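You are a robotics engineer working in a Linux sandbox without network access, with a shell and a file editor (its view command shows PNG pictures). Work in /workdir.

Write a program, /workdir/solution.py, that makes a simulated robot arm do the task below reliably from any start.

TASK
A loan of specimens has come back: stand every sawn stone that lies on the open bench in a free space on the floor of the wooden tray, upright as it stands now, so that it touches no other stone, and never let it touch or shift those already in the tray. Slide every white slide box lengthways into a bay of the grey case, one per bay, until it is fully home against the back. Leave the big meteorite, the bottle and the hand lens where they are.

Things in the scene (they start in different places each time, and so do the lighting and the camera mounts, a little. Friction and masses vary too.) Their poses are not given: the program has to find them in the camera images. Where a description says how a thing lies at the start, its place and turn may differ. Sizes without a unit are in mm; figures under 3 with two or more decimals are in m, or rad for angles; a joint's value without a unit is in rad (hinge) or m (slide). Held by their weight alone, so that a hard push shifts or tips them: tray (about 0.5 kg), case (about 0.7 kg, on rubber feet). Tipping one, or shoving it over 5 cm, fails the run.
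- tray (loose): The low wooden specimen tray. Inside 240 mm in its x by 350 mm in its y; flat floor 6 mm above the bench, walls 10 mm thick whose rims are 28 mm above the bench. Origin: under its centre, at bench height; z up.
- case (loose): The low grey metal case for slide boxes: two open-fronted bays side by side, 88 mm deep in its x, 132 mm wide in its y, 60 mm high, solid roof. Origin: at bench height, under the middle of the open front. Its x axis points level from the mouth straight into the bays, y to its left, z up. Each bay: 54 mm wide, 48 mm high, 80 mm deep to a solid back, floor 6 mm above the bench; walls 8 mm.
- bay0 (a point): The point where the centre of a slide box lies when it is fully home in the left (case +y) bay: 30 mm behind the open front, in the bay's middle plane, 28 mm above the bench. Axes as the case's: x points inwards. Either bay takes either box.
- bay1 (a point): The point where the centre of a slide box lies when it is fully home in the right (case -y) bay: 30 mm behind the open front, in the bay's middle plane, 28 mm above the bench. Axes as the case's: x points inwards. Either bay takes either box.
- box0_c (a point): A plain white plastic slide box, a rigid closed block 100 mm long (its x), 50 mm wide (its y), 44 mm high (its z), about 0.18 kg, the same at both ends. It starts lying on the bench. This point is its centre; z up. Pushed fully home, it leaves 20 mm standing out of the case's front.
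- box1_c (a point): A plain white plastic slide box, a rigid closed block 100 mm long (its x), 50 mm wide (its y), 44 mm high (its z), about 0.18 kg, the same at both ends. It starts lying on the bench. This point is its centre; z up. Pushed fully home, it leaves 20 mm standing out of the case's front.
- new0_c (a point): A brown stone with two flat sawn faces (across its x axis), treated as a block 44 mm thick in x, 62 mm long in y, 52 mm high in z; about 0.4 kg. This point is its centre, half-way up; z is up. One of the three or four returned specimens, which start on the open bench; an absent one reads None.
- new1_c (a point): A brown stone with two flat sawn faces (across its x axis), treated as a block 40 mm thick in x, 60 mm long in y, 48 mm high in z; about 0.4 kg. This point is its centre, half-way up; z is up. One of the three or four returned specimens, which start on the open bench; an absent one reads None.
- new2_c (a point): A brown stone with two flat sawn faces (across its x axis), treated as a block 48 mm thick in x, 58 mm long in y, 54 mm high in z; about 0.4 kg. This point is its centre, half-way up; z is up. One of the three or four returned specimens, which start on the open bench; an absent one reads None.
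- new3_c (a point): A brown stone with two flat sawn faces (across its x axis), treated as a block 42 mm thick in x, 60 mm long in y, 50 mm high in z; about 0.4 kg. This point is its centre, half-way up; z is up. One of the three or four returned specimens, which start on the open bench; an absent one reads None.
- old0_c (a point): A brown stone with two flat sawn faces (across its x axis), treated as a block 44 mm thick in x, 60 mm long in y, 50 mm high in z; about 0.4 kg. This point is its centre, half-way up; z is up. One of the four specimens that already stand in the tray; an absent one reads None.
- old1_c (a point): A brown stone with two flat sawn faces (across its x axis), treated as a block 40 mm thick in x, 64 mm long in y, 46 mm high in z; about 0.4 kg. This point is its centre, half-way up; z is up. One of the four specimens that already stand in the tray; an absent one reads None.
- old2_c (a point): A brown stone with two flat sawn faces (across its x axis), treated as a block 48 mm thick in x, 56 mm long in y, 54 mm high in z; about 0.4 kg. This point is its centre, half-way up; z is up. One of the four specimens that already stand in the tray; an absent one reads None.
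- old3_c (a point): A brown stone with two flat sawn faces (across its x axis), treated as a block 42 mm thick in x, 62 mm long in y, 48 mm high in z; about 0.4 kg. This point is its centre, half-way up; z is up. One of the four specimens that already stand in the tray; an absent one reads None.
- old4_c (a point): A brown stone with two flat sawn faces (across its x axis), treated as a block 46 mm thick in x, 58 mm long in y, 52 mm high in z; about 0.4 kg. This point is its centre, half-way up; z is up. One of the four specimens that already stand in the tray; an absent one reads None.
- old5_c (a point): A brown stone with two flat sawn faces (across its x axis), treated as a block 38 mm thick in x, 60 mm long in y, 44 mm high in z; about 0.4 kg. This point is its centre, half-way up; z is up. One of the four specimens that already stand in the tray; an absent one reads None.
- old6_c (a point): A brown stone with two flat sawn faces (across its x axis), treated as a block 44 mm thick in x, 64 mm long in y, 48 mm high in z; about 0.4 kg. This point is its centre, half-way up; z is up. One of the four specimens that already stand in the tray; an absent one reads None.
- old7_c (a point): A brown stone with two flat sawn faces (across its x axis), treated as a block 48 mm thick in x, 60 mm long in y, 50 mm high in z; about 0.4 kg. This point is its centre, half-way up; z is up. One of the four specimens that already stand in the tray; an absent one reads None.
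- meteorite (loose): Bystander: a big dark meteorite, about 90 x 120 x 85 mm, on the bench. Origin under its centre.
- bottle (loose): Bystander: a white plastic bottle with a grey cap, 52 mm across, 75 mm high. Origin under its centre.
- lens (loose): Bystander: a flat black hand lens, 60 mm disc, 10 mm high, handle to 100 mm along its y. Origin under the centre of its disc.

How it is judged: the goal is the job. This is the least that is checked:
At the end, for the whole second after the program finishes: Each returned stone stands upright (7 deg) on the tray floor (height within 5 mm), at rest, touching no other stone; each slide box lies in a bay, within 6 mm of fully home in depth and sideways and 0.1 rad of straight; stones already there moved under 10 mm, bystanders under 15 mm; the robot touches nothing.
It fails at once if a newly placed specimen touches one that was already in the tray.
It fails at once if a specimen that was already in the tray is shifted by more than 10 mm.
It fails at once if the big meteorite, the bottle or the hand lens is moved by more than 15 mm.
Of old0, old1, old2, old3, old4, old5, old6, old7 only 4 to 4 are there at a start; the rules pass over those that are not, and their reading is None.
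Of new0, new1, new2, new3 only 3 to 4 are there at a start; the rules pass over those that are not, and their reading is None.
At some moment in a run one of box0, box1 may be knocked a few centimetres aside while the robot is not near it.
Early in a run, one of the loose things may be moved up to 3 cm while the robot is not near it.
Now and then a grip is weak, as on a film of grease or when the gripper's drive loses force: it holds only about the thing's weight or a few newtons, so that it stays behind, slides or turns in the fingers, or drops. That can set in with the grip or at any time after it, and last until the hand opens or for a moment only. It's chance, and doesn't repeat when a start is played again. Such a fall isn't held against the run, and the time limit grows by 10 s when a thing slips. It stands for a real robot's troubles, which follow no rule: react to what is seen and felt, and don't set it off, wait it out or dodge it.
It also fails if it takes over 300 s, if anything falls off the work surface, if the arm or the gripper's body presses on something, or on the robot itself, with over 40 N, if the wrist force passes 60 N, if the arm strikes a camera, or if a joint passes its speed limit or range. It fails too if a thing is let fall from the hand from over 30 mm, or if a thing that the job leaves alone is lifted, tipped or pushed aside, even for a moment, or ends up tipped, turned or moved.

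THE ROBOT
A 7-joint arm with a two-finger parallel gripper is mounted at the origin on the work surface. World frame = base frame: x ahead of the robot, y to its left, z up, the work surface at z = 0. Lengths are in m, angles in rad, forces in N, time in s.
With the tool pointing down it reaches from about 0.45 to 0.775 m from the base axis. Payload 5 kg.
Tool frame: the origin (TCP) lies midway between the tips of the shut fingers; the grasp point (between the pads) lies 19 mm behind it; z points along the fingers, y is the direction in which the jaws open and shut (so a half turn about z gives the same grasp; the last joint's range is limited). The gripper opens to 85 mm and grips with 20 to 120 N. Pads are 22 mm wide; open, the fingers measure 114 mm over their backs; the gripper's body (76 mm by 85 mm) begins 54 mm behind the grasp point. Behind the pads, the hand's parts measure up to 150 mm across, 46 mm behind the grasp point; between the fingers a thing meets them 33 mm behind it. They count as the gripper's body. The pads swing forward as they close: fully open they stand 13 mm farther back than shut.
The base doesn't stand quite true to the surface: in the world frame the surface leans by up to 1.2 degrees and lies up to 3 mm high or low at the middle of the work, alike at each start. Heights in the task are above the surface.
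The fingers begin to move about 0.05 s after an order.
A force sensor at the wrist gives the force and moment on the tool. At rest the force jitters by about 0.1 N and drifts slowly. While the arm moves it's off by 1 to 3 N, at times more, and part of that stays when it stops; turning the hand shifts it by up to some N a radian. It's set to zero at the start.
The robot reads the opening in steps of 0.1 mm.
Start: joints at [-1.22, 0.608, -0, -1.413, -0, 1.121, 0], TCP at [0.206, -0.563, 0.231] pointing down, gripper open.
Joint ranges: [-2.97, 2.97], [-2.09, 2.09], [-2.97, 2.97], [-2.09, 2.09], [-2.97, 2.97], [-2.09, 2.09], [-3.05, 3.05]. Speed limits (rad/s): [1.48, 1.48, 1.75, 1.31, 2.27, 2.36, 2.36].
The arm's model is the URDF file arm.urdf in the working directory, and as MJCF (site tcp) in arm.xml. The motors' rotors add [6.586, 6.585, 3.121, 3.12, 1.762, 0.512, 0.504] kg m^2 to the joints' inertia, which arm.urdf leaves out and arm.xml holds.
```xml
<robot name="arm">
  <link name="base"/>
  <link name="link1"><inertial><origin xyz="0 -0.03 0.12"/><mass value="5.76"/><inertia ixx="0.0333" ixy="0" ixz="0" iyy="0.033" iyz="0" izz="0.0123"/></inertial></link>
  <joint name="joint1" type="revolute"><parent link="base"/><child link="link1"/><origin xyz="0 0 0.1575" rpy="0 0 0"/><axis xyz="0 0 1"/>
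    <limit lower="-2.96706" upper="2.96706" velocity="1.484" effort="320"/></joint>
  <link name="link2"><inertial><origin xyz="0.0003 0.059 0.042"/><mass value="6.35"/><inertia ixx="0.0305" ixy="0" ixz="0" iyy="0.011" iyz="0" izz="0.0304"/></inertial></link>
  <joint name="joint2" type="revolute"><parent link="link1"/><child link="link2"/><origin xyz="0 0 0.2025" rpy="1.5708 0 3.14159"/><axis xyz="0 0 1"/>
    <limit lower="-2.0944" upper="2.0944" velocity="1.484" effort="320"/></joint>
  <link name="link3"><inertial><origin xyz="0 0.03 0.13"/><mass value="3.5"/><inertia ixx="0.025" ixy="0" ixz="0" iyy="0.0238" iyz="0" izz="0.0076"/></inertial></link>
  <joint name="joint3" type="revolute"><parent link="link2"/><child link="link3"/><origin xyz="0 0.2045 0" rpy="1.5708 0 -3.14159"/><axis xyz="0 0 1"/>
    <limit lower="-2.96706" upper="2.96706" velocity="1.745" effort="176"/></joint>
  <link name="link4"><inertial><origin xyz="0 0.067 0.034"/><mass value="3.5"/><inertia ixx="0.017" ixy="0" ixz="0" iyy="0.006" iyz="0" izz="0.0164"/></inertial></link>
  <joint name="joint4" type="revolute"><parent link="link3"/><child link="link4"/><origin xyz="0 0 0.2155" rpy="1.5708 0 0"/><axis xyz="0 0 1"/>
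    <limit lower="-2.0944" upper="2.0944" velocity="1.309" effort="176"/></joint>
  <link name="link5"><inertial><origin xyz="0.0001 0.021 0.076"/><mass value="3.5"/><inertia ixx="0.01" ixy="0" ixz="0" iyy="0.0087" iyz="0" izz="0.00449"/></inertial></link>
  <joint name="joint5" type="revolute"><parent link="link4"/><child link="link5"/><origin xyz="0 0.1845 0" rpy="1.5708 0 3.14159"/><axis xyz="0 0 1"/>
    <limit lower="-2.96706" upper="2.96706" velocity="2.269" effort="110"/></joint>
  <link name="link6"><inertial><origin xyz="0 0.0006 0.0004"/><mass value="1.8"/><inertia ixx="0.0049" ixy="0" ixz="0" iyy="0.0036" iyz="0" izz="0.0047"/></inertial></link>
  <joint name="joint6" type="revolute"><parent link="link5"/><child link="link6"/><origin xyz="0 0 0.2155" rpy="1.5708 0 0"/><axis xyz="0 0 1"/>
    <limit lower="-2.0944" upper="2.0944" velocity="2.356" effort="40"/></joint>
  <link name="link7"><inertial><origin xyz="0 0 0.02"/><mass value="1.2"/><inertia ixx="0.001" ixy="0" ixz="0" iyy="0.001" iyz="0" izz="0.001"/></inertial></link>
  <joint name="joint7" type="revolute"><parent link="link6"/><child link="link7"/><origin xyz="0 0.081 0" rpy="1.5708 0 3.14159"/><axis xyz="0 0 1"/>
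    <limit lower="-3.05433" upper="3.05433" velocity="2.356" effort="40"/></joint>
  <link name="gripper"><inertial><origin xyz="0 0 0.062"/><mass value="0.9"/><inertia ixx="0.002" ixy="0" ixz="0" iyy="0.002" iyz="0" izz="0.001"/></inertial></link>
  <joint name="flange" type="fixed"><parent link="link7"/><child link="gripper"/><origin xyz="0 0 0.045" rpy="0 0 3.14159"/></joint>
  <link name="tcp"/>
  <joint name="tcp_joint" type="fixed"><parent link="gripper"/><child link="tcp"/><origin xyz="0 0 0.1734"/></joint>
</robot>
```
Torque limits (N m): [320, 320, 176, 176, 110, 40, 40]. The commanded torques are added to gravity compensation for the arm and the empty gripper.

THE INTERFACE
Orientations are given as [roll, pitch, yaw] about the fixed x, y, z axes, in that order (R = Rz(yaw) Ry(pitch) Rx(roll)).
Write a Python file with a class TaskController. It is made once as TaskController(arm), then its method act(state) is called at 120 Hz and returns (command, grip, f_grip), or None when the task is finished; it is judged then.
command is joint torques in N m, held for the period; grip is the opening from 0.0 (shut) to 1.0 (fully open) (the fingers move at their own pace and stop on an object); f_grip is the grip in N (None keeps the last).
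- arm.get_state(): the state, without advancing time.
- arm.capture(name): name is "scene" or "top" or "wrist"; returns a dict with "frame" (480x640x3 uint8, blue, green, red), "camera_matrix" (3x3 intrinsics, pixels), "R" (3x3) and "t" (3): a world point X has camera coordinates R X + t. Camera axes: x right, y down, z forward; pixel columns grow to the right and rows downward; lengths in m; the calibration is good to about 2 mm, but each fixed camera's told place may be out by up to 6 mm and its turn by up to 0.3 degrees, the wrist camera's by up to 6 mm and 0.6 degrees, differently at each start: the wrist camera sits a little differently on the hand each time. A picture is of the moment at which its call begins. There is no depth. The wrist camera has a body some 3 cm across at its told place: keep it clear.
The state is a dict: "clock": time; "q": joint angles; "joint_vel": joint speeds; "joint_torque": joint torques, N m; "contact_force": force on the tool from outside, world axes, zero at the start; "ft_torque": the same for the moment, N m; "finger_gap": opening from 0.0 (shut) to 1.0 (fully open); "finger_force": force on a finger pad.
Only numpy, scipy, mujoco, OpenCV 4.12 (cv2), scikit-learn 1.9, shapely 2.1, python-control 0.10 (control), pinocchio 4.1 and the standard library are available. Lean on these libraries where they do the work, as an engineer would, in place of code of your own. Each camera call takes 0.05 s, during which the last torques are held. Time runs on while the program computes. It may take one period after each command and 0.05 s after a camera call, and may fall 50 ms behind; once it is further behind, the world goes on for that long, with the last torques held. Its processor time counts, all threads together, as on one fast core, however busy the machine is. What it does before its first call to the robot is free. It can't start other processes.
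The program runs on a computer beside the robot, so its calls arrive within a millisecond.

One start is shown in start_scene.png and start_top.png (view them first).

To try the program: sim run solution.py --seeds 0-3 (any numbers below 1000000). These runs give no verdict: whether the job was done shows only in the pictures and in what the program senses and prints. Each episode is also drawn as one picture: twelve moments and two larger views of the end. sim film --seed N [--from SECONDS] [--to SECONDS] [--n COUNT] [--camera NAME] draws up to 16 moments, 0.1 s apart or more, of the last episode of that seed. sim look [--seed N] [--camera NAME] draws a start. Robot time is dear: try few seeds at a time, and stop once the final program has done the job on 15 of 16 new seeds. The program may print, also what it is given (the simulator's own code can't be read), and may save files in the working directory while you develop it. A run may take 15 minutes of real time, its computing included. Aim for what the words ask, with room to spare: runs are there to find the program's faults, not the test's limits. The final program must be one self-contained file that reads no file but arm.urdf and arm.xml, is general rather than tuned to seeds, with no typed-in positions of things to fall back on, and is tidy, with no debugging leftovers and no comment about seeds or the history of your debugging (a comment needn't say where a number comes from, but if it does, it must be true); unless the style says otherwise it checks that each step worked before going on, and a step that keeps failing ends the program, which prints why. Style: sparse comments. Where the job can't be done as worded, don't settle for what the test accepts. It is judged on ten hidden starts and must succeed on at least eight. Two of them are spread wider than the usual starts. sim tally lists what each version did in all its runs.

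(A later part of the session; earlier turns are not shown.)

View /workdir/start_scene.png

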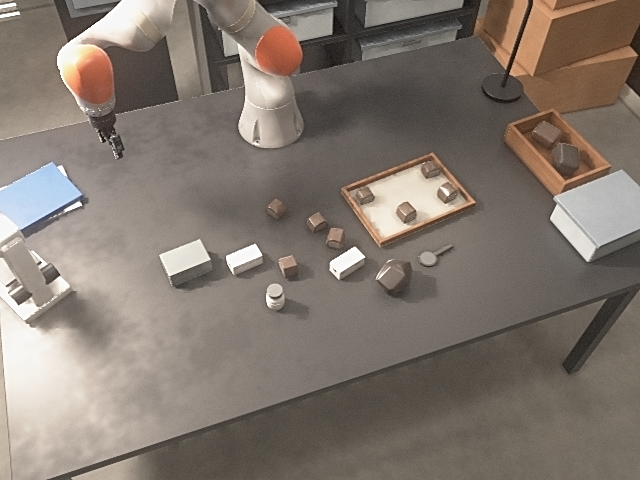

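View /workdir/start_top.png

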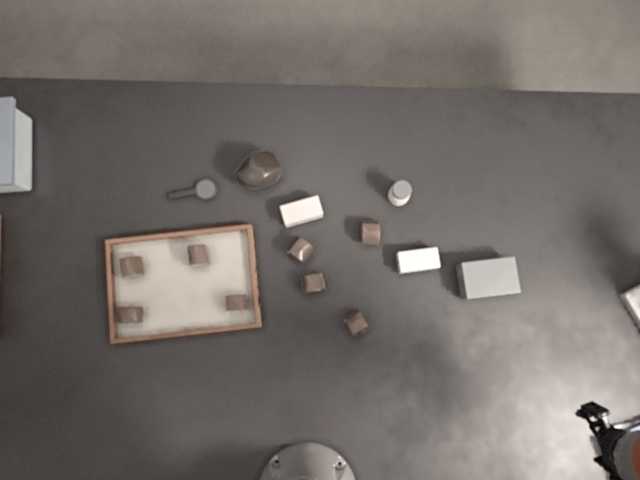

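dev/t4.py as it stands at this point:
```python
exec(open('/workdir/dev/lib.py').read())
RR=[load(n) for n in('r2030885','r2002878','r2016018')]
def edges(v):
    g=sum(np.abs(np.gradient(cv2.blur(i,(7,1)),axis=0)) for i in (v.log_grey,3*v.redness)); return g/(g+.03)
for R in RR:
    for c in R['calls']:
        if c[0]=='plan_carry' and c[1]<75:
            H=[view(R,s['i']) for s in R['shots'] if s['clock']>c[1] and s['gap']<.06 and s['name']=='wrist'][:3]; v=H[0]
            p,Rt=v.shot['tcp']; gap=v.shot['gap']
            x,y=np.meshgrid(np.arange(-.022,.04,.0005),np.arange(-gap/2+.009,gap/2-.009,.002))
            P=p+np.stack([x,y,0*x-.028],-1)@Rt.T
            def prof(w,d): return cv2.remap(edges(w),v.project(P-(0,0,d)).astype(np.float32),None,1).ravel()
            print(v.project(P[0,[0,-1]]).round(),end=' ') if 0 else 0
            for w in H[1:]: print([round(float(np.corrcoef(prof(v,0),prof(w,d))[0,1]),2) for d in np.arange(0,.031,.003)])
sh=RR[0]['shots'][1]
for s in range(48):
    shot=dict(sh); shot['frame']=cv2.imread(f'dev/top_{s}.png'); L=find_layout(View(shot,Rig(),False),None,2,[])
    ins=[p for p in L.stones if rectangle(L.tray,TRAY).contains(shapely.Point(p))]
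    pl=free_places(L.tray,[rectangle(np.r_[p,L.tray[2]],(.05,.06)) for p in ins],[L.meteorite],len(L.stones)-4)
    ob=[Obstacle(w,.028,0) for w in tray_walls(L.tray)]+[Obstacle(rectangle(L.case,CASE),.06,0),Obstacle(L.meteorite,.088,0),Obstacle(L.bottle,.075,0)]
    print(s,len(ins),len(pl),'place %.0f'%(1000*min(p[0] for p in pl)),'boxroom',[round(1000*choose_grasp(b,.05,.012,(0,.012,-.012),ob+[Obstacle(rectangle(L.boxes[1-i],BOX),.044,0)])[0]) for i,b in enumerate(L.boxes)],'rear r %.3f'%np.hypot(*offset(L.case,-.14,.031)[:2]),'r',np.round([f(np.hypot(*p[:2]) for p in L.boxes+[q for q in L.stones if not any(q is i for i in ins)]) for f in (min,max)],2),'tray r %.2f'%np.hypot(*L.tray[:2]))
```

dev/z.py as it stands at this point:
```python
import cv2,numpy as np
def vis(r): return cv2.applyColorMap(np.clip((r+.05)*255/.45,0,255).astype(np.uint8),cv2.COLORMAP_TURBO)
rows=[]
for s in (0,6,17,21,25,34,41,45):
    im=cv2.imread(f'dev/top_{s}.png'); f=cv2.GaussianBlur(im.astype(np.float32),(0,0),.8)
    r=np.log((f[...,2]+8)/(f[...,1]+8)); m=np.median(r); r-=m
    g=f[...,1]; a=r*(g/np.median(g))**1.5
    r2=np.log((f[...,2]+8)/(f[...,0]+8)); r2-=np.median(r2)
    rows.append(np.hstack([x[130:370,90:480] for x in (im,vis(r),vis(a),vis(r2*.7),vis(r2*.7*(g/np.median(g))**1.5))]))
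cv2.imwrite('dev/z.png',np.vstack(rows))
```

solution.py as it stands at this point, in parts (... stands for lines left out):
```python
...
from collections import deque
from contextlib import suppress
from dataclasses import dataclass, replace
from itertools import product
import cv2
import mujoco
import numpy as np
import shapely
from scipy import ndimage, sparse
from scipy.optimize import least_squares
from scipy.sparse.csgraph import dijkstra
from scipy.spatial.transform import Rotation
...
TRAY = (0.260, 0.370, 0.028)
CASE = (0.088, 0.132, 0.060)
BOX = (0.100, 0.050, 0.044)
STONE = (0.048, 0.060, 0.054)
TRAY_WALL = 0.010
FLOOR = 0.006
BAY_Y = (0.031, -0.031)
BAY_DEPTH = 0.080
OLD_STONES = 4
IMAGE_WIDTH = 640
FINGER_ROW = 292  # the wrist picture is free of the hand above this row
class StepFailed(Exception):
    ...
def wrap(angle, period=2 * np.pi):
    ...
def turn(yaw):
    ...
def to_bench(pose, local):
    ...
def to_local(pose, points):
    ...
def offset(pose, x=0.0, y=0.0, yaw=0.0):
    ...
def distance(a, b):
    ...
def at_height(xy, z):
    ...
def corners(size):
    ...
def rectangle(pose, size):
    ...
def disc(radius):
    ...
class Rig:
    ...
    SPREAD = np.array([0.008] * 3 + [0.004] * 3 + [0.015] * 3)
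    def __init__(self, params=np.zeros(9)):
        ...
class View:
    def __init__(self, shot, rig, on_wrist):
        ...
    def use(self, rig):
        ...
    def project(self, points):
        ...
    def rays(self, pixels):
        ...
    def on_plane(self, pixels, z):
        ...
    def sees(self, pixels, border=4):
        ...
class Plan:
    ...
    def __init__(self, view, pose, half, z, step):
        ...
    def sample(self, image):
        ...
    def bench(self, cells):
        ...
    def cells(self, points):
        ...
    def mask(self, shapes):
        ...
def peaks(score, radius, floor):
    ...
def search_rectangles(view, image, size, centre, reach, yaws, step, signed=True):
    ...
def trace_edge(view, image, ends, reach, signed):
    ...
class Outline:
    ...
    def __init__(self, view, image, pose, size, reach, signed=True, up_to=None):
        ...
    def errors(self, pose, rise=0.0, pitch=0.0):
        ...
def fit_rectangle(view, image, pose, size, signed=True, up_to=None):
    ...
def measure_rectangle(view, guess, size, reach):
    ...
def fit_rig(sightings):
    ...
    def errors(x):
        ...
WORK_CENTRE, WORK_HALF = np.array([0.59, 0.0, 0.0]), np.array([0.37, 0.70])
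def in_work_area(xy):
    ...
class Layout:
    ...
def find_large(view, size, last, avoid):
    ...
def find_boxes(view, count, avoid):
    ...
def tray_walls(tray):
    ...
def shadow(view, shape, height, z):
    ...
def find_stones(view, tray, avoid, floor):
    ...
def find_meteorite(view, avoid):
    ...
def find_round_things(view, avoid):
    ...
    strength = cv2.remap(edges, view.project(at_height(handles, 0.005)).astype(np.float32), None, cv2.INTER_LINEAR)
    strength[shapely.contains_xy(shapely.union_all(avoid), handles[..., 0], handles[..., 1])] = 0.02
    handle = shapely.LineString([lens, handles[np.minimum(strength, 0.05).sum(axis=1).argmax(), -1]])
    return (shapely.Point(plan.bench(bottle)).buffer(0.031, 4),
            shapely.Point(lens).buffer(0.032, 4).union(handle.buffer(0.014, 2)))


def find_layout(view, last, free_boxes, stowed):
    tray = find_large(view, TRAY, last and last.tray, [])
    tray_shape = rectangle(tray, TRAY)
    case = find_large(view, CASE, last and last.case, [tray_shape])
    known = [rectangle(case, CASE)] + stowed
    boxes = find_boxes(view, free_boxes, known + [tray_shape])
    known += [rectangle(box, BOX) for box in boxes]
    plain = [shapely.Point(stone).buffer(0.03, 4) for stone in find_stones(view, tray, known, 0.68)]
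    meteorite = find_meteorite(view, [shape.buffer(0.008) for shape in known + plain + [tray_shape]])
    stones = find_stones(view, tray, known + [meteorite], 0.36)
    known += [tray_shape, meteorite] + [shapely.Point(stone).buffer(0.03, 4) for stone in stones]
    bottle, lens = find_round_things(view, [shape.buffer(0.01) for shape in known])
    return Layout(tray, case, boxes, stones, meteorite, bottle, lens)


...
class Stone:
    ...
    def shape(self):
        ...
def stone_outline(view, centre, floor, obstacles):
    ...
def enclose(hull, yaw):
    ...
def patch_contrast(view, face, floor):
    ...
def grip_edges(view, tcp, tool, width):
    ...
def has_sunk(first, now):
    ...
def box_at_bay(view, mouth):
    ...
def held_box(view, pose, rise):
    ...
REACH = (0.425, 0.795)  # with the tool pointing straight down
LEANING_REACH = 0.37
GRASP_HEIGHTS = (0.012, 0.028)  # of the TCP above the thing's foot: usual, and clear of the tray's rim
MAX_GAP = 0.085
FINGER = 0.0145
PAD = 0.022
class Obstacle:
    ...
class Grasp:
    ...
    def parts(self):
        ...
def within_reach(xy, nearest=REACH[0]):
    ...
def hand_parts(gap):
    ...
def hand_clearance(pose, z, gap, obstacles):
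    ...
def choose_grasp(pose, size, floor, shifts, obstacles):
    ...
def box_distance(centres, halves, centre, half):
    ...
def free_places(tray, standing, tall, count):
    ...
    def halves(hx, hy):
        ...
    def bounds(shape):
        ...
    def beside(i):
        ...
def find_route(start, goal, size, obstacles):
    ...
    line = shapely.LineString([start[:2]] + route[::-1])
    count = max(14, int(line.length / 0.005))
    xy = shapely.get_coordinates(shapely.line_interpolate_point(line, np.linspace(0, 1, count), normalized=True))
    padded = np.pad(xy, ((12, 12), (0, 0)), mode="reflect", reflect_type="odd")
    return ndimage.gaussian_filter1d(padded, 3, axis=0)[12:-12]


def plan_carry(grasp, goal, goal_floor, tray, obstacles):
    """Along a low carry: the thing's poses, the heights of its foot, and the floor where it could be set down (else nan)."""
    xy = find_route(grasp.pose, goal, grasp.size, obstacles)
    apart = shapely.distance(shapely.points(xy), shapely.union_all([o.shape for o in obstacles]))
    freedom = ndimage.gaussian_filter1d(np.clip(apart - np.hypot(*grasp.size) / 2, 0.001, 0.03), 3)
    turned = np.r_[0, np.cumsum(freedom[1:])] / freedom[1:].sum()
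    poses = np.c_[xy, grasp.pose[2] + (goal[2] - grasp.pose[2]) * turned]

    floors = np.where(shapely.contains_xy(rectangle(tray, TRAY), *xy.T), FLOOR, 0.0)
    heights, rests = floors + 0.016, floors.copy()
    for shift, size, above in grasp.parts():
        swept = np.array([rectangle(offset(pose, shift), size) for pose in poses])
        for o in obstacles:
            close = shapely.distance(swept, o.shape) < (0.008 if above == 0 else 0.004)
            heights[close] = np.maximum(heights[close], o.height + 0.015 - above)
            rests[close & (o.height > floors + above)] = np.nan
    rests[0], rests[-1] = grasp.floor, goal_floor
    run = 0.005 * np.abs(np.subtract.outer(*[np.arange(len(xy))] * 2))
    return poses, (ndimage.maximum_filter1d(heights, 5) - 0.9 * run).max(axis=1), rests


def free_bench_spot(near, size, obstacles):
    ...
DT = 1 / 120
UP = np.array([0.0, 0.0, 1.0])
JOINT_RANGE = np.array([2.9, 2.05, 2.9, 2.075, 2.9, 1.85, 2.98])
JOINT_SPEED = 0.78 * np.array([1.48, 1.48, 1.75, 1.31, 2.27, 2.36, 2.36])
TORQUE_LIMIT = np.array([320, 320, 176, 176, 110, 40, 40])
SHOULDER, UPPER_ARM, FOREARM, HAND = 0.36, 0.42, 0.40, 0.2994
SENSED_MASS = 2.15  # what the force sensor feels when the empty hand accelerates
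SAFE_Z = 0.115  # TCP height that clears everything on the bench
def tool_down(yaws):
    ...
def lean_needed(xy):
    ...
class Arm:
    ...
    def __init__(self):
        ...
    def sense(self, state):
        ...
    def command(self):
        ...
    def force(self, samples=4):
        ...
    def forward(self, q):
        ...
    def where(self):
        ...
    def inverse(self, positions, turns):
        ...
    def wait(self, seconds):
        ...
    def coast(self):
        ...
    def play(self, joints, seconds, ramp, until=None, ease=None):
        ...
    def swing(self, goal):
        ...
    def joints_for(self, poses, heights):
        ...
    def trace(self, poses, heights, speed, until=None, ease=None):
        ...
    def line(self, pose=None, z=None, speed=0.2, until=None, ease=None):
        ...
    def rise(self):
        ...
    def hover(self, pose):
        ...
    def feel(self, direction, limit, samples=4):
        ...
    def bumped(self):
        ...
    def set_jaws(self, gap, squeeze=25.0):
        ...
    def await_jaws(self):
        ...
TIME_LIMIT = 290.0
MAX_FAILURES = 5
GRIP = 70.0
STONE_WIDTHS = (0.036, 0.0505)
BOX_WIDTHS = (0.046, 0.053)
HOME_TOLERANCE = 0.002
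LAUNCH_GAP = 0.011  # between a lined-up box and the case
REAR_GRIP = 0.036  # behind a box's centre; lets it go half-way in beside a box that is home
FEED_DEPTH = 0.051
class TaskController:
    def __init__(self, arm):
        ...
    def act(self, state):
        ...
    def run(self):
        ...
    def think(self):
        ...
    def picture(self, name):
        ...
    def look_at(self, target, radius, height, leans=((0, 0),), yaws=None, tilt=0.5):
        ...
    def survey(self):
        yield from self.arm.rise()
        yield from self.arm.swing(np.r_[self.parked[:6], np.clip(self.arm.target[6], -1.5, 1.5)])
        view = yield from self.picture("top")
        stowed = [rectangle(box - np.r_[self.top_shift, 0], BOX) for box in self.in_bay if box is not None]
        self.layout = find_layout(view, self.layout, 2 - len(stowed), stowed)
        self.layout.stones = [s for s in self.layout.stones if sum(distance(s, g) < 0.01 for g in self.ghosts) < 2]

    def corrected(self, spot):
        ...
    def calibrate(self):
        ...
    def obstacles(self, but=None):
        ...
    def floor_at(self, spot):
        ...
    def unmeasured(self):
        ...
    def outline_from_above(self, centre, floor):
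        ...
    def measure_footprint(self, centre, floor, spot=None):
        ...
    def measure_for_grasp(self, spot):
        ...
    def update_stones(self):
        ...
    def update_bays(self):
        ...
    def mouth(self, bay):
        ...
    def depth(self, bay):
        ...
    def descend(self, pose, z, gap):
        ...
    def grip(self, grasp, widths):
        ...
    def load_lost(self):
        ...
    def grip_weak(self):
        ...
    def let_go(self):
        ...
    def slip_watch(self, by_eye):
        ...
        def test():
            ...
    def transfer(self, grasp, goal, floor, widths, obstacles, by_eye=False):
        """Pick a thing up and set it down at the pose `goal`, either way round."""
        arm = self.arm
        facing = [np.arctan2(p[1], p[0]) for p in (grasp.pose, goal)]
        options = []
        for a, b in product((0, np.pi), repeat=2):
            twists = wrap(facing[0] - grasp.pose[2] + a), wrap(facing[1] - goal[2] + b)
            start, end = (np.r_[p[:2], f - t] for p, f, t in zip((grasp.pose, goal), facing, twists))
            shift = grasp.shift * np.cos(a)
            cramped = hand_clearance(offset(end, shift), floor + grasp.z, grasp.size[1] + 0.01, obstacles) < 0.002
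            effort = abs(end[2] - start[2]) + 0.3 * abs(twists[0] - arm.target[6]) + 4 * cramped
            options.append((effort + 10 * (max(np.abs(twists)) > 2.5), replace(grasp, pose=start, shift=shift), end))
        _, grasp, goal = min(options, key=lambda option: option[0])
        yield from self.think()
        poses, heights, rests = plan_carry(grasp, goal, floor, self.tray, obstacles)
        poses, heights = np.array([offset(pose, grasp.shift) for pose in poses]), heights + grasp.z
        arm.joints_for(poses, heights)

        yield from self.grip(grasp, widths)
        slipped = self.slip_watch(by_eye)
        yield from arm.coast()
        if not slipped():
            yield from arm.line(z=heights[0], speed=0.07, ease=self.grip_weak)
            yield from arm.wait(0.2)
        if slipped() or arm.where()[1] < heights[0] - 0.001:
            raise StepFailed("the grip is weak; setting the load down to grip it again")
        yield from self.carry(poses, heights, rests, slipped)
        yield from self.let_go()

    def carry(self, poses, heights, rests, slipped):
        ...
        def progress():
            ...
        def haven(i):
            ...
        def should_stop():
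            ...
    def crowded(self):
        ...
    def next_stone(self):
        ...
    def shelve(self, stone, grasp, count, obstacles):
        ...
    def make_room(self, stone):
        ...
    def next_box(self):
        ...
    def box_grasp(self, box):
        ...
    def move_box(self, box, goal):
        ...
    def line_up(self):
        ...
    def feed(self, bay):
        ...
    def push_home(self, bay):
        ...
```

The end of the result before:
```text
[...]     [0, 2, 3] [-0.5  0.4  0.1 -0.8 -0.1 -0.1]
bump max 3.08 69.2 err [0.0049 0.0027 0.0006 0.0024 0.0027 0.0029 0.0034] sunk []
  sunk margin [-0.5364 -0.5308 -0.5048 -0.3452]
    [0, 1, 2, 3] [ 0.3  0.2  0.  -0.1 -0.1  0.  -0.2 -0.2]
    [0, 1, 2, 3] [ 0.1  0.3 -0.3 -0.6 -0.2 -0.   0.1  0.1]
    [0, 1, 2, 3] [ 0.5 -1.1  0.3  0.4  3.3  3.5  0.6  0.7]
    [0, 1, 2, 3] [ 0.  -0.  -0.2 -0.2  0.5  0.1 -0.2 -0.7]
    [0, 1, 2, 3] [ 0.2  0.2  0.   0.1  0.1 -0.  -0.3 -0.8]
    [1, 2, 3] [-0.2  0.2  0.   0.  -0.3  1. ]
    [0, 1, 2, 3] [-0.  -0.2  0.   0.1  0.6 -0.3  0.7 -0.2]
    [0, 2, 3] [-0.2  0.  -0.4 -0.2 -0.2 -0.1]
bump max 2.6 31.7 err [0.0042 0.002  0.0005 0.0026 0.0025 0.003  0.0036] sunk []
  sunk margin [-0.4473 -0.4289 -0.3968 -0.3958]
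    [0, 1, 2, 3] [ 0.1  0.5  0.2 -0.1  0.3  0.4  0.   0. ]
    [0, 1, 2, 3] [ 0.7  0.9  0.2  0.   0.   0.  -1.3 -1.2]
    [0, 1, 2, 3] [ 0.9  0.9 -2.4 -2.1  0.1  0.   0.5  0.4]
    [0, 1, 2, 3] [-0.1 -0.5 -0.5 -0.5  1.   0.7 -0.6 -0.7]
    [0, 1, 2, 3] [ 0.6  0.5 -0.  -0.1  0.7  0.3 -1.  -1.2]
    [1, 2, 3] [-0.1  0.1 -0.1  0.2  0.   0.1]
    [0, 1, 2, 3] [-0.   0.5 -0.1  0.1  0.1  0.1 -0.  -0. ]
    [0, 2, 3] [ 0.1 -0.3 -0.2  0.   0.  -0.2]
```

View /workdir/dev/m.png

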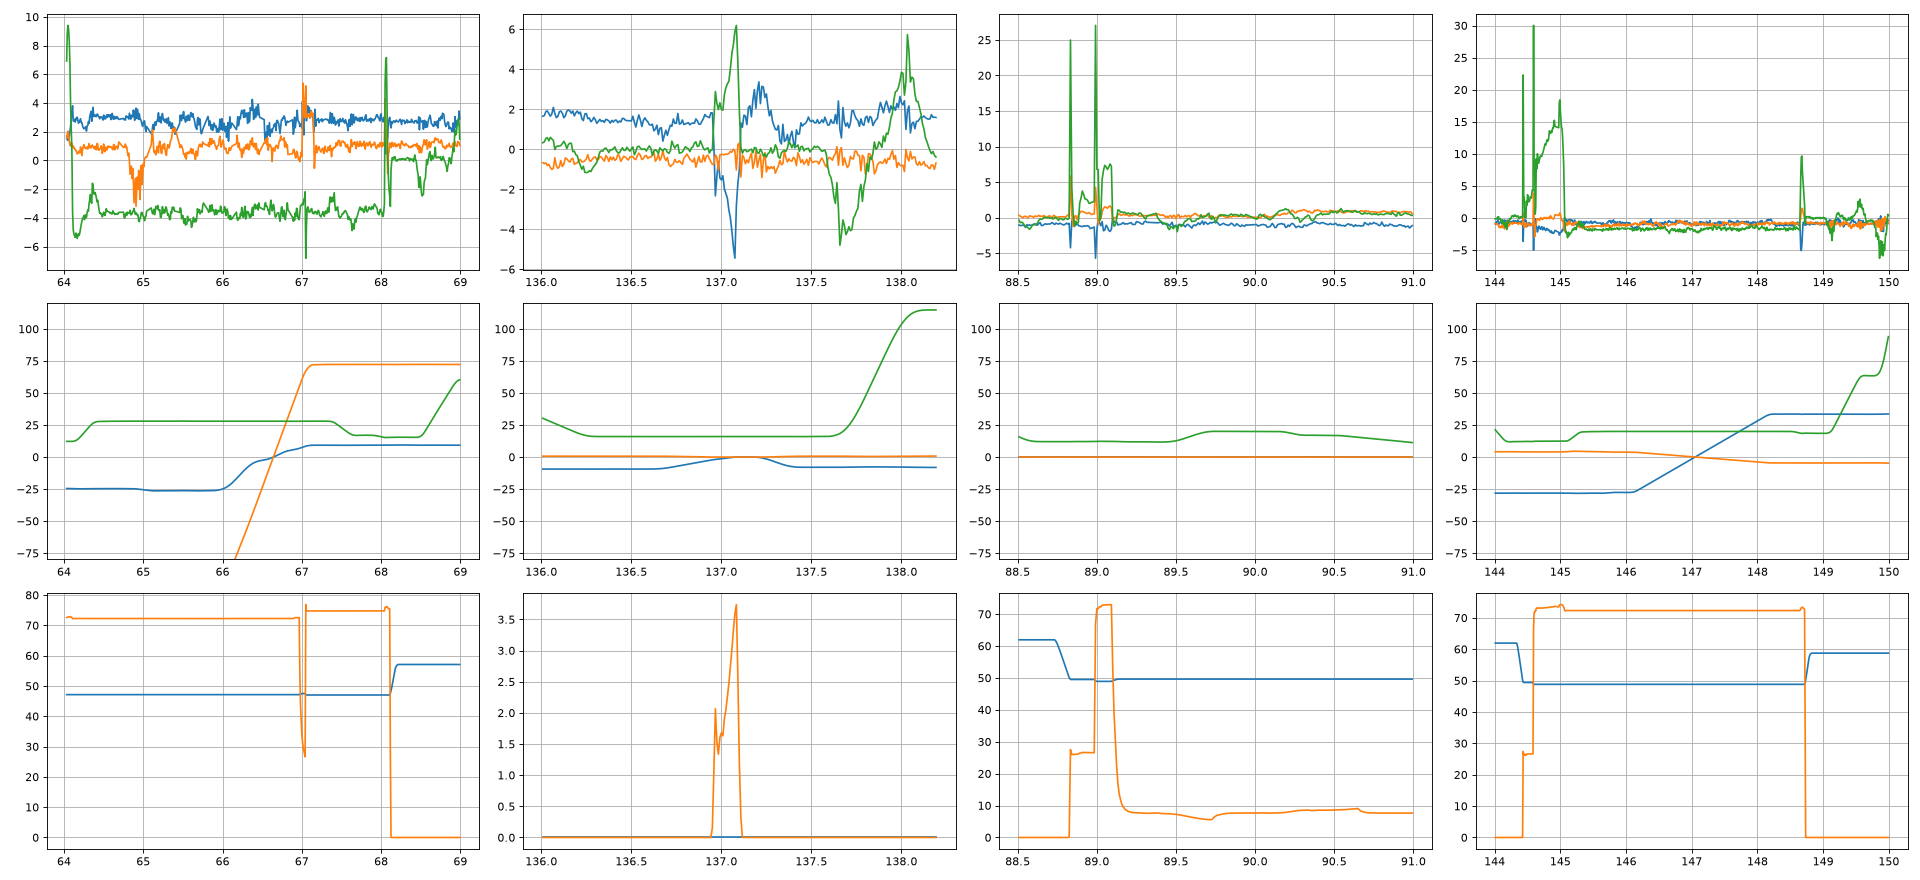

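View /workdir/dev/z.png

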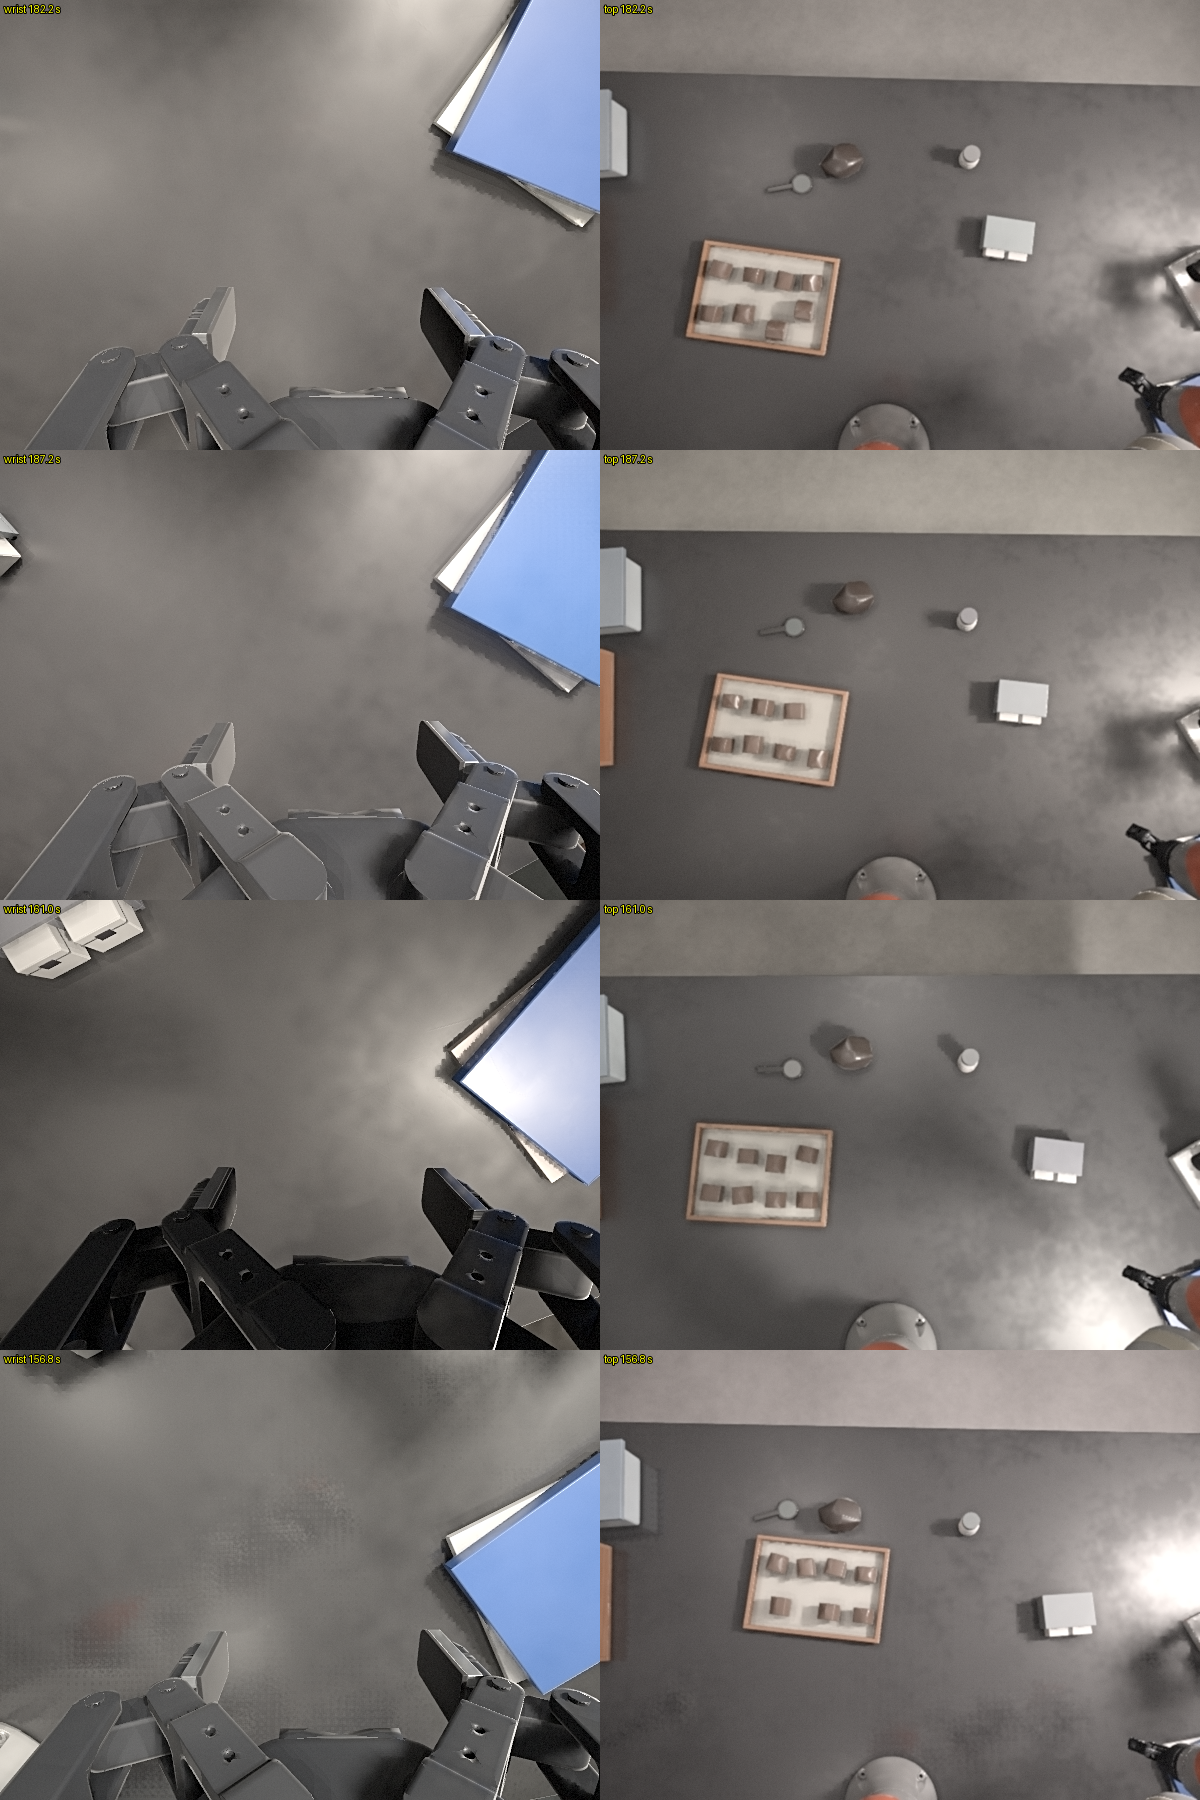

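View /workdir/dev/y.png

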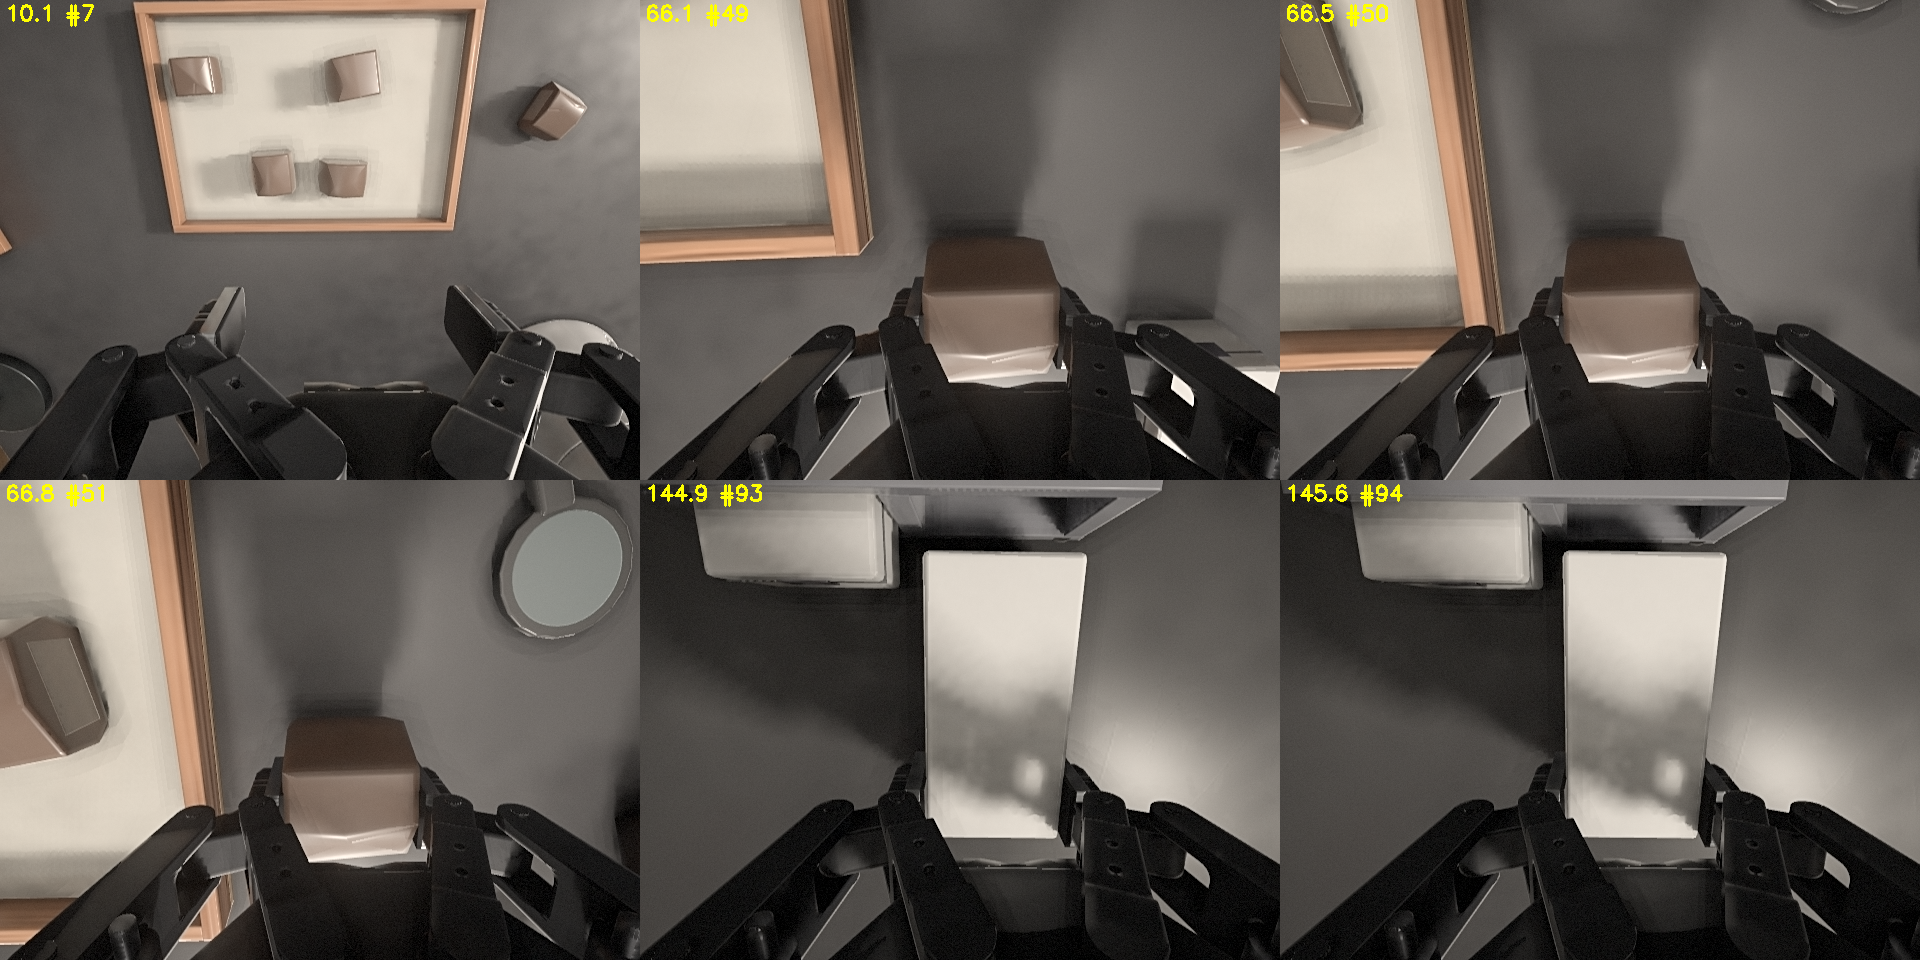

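```bash
cd /workdir; cat > dev/paths.py <<'E'
exec(open('/workdir/dev/lib.py').read())
import matplotlib; matplotlib.use('Agg'); import matplotlib.pyplot as P
RR=[load(n) for n in sys.argv[1:]]
f,AX=P.subplots(len(RR),4,figsize=(22,4.4*len(RR)),squeeze=False)
for R,ax in zip(RR,AX):
    prev=None; ax=iter(ax); print('--')
    for c in R['calls']:
        if c[0]=='find_layout' and c[3]:
            L=c[3]; pts=[L['tray'][:2],L['case'][:2]]+[np.array(L[k].centroid.coords[0]) for k in('meteorite','bottle','lens')]+[b[:2] for b in L['boxes']]+list(L['stones'])
            if prev: print(round(c[1]),[int(1000*min(distance(p,q) for q in prev)) for p in pts])
            prev=pts
        if c[0]=='plan_carry' and c[2][2]>0:
            a=next(ax,None)
            if a is None: continue
            for o in c[2][4]: x,y=o['shape'].exterior.xy; a.plot(-np.array(y),x,'k',lw=.8)
            p,h,r=c[3]; a.scatter(-p[:,1],p[:,0],c=h,vmin=0,vmax=.08,cmap='jet',s=np.where(np.isnan(r),30,4)); a.set_aspect(1)
            for q in p[::-12]: x,y=rectangle(q,c[2][0]['size']).exterior.xy; a.plot(-np.array(y),x,'g',lw=.4)
P.tight_layout(); P.savefig('dev/m.png',dpi=85)
E
python dev/paths.py r2109494 r2107822 r2105397 r2104476
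python - <<'E'
exec(open('/workdir/dev/lib.py').read())
cams=[pickle.load(open(f,'rb'))[0][0] for f in sorted(glob.glob('dev/sv_*'))]
_p=peaks; last=[None]
def peaks(s,r,f):
    if f==0.36: last[0]=(s,_p(s,r,.1))
    return _p(s,r,f)
out=[];ims=[]
for s in range(48):
  for k in (0,1):
    shot=dict(cams[k]); shot['frame']=cv2.imread(f'dev/top_{s}.png'); v=View(shot,Rig(),False); L=find_layout(v,None,2,[])
    pl=Plan(v,WORK_CENTRE,WORK_HALF,.04,.0025); val=[x for c,x in zip(*last[0][1]) if in_work_area(pl.bench(c))]
    n=7 if val[7:8]==[] or val[7]<.45 else 8
    out.append((s,round(float(val[n-1]),2),round(float((val+[0,0])[n]),2)))
    if (s,k) in((25,0),(0,1)): ims+=[shot['frame'],cv2.applyColorMap(np.clip((v.brown+.05)*255/.4,0,255).astype(np.uint8),cv2.COLORMAP_TURBO)]
print(sorted(out,key=lambda o:o[1])[:8]); print(sorted(out,key=lambda o:-o[2])[:10]); sheet(ims,2)
E
```

View /workdir/dev/m.png

```text
--
16 [2, 0, 1, 2, 1, 0, 0, 2, 3, 0, 0, 0, 0, 0, 0]
16 [0, 0, 1, 0, 0, 0, 0, 0, 0, 0, 0, 0, 0, 0, 0]
39 [0, 0, 1, 0, 3, 0, 0, 0, 0, 0, 0, 0, 85, 0, 0]
60 [0, 0, 0, 0, 3, 0, 31, 95, 0, 0, 0, 0, 0, 0, 0]
78 [0, 0, 0, 0, 0, 0, 0, 0, 0, 0, 0, 0, 0, 62, 0]
99 [0, 0, 0, 0, 0, 0, 0, 0, 0, 2, 0, 72, 0, 0, 0]
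102 [0, 0, 1, 0, 0, 0, 0, 0, 0, 0, 0, 0, 0, 0, 0]
132 [0, 1, 0, 0, 0, 0, 0, 0, 0, 0, 0, 0, 0, 0]
143 [0, 0, 1, 0, 3, 0, 0, 2, 0, 0, 0, 0, 0, 0]
181 [0, 2, 0, 0, 3, 0, 0, 0, 0, 0, 0, 0, 0]
--
15 [1, 0, 0, 0, 0, 0, 0, 2, 0, 0, 0, 16, 0, 2]
16 [0, 0, 0, 0, 0, 0, 0, 0, 0, 0, 0, 0, 0, 0]
35 [0, 0, 0, 0, 0, 0, 0, 0, 0, 0, 0, 0, 0, 2]
55 [0, 0, 0, 0, 0, 0, 0, 0, 0, 0, 0, 0, 82, 2]
72 [0, 0, 0, 0, 0, 0, 0, 122, 0, 0, 0, 0, 0, 0]
90 [0, 0, 0, 0, 0, 0, 0, 0, 0, 91, 0, 0, 2, 0]
108 [0, 0, 0, 0, 2, 0, 0, 2, 0, 62, 0, 2, 0, 0]
110 [0, 0, 0, 0, 2, 0, 0, 0, 2, 0, 0, 2, 0, 0]
147 [0, 1, 0, 0, 0, 2, 2, 0, 0, 0, 0, 0, 0]
186 [0, 2, 0, 0, 0, 0, 0, 0, 0, 0, 0, 0]
--
15 [1, 1, 1, 2, 2, 0, 0, 2, 0, 0, 2, 3, 2, 2, 0]
16 [0, 0, 1, 0, 0, 0, 0, 0, 0, 0, 0, 0, 0, 0, 0]
38 [0, 0, 0, 0, 0, 0, 0, 0, 0, 0, 0, 0, 0, 57, 0]
55 [0, 0, 0, 0, 2, 0, 0, 0, 0, 85, 0, 0, 0, 0, 2]
76 [0, 0, 0, 0, 2, 31, 0, 0, 0, 52, 0, 0, 0, 0, 0]
94 [0, 0, 0, 0, 0, 0, 0, 87, 0, 0, 2, 0, 0, 0, 0]
96 [0, 0, 0, 0, 0, 0, 0, 0, 0, 0, 0, 0, 0, 0, 0]
127 [0, 0, 0, 0, 0, 0, 0, 0, 0, 0, 0, 0, 0, 0]
160 [0, 1, 0, 0, 2, 0, 0, 0, 0, 0, 0, 0, 2]
--
15 [1, 1, 2, 0, 4, 0, 0, 2, 0, 0, 0, 2, 0, 2]
16 [0, 0, 0, 0, 0, 0, 0, 0, 0, 0, 0, 0, 0, 0]
38 [0, 0, 0, 0, 0, 29, 1, 0, 106, 0, 0, 0, 0, 0]
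55 [0, 0, 0, 0, 2, 0, 0, 0, 0, 0, 0, 78, 0, 0]
70 [0, 0, 0, 0, 0, 0, 0, 0, 0, 0, 2, 0, 95, 0]
73 [0, 0, 0, 0, 2, 0, 0, 0, 0, 0, 0, 0, 0, 0]
118 [0, 0, 0, 0, 0, 0, 0, 0, 0, 0, 0, 0, 0]
155 [0, 1, 0, 3, 0, 0, 0, 0, 0, 0, 0, 0]
[(25, 0.53, 0.36), (25, 0.57, 0.26), (38, 0.64, 0.25), (12, 0.66, 0.24), (34, 0.66, 0.3), (41, 0.66, 0.2), (11, 0.67, 0.3), (16, 0.68, 0.31)]
[(25, 0.53, 0.36), (4, 0.72, 0.31), (16, 0.68, 0.31), (11, 0.67, 0.3), (34, 0.66, 0.3), (10, 0.77, 0.29), (18, 0.74, 0.29), (19, 0.83, 0.29), (26, 0.82, 0.27), (40, 0.71, 0.27)]
```

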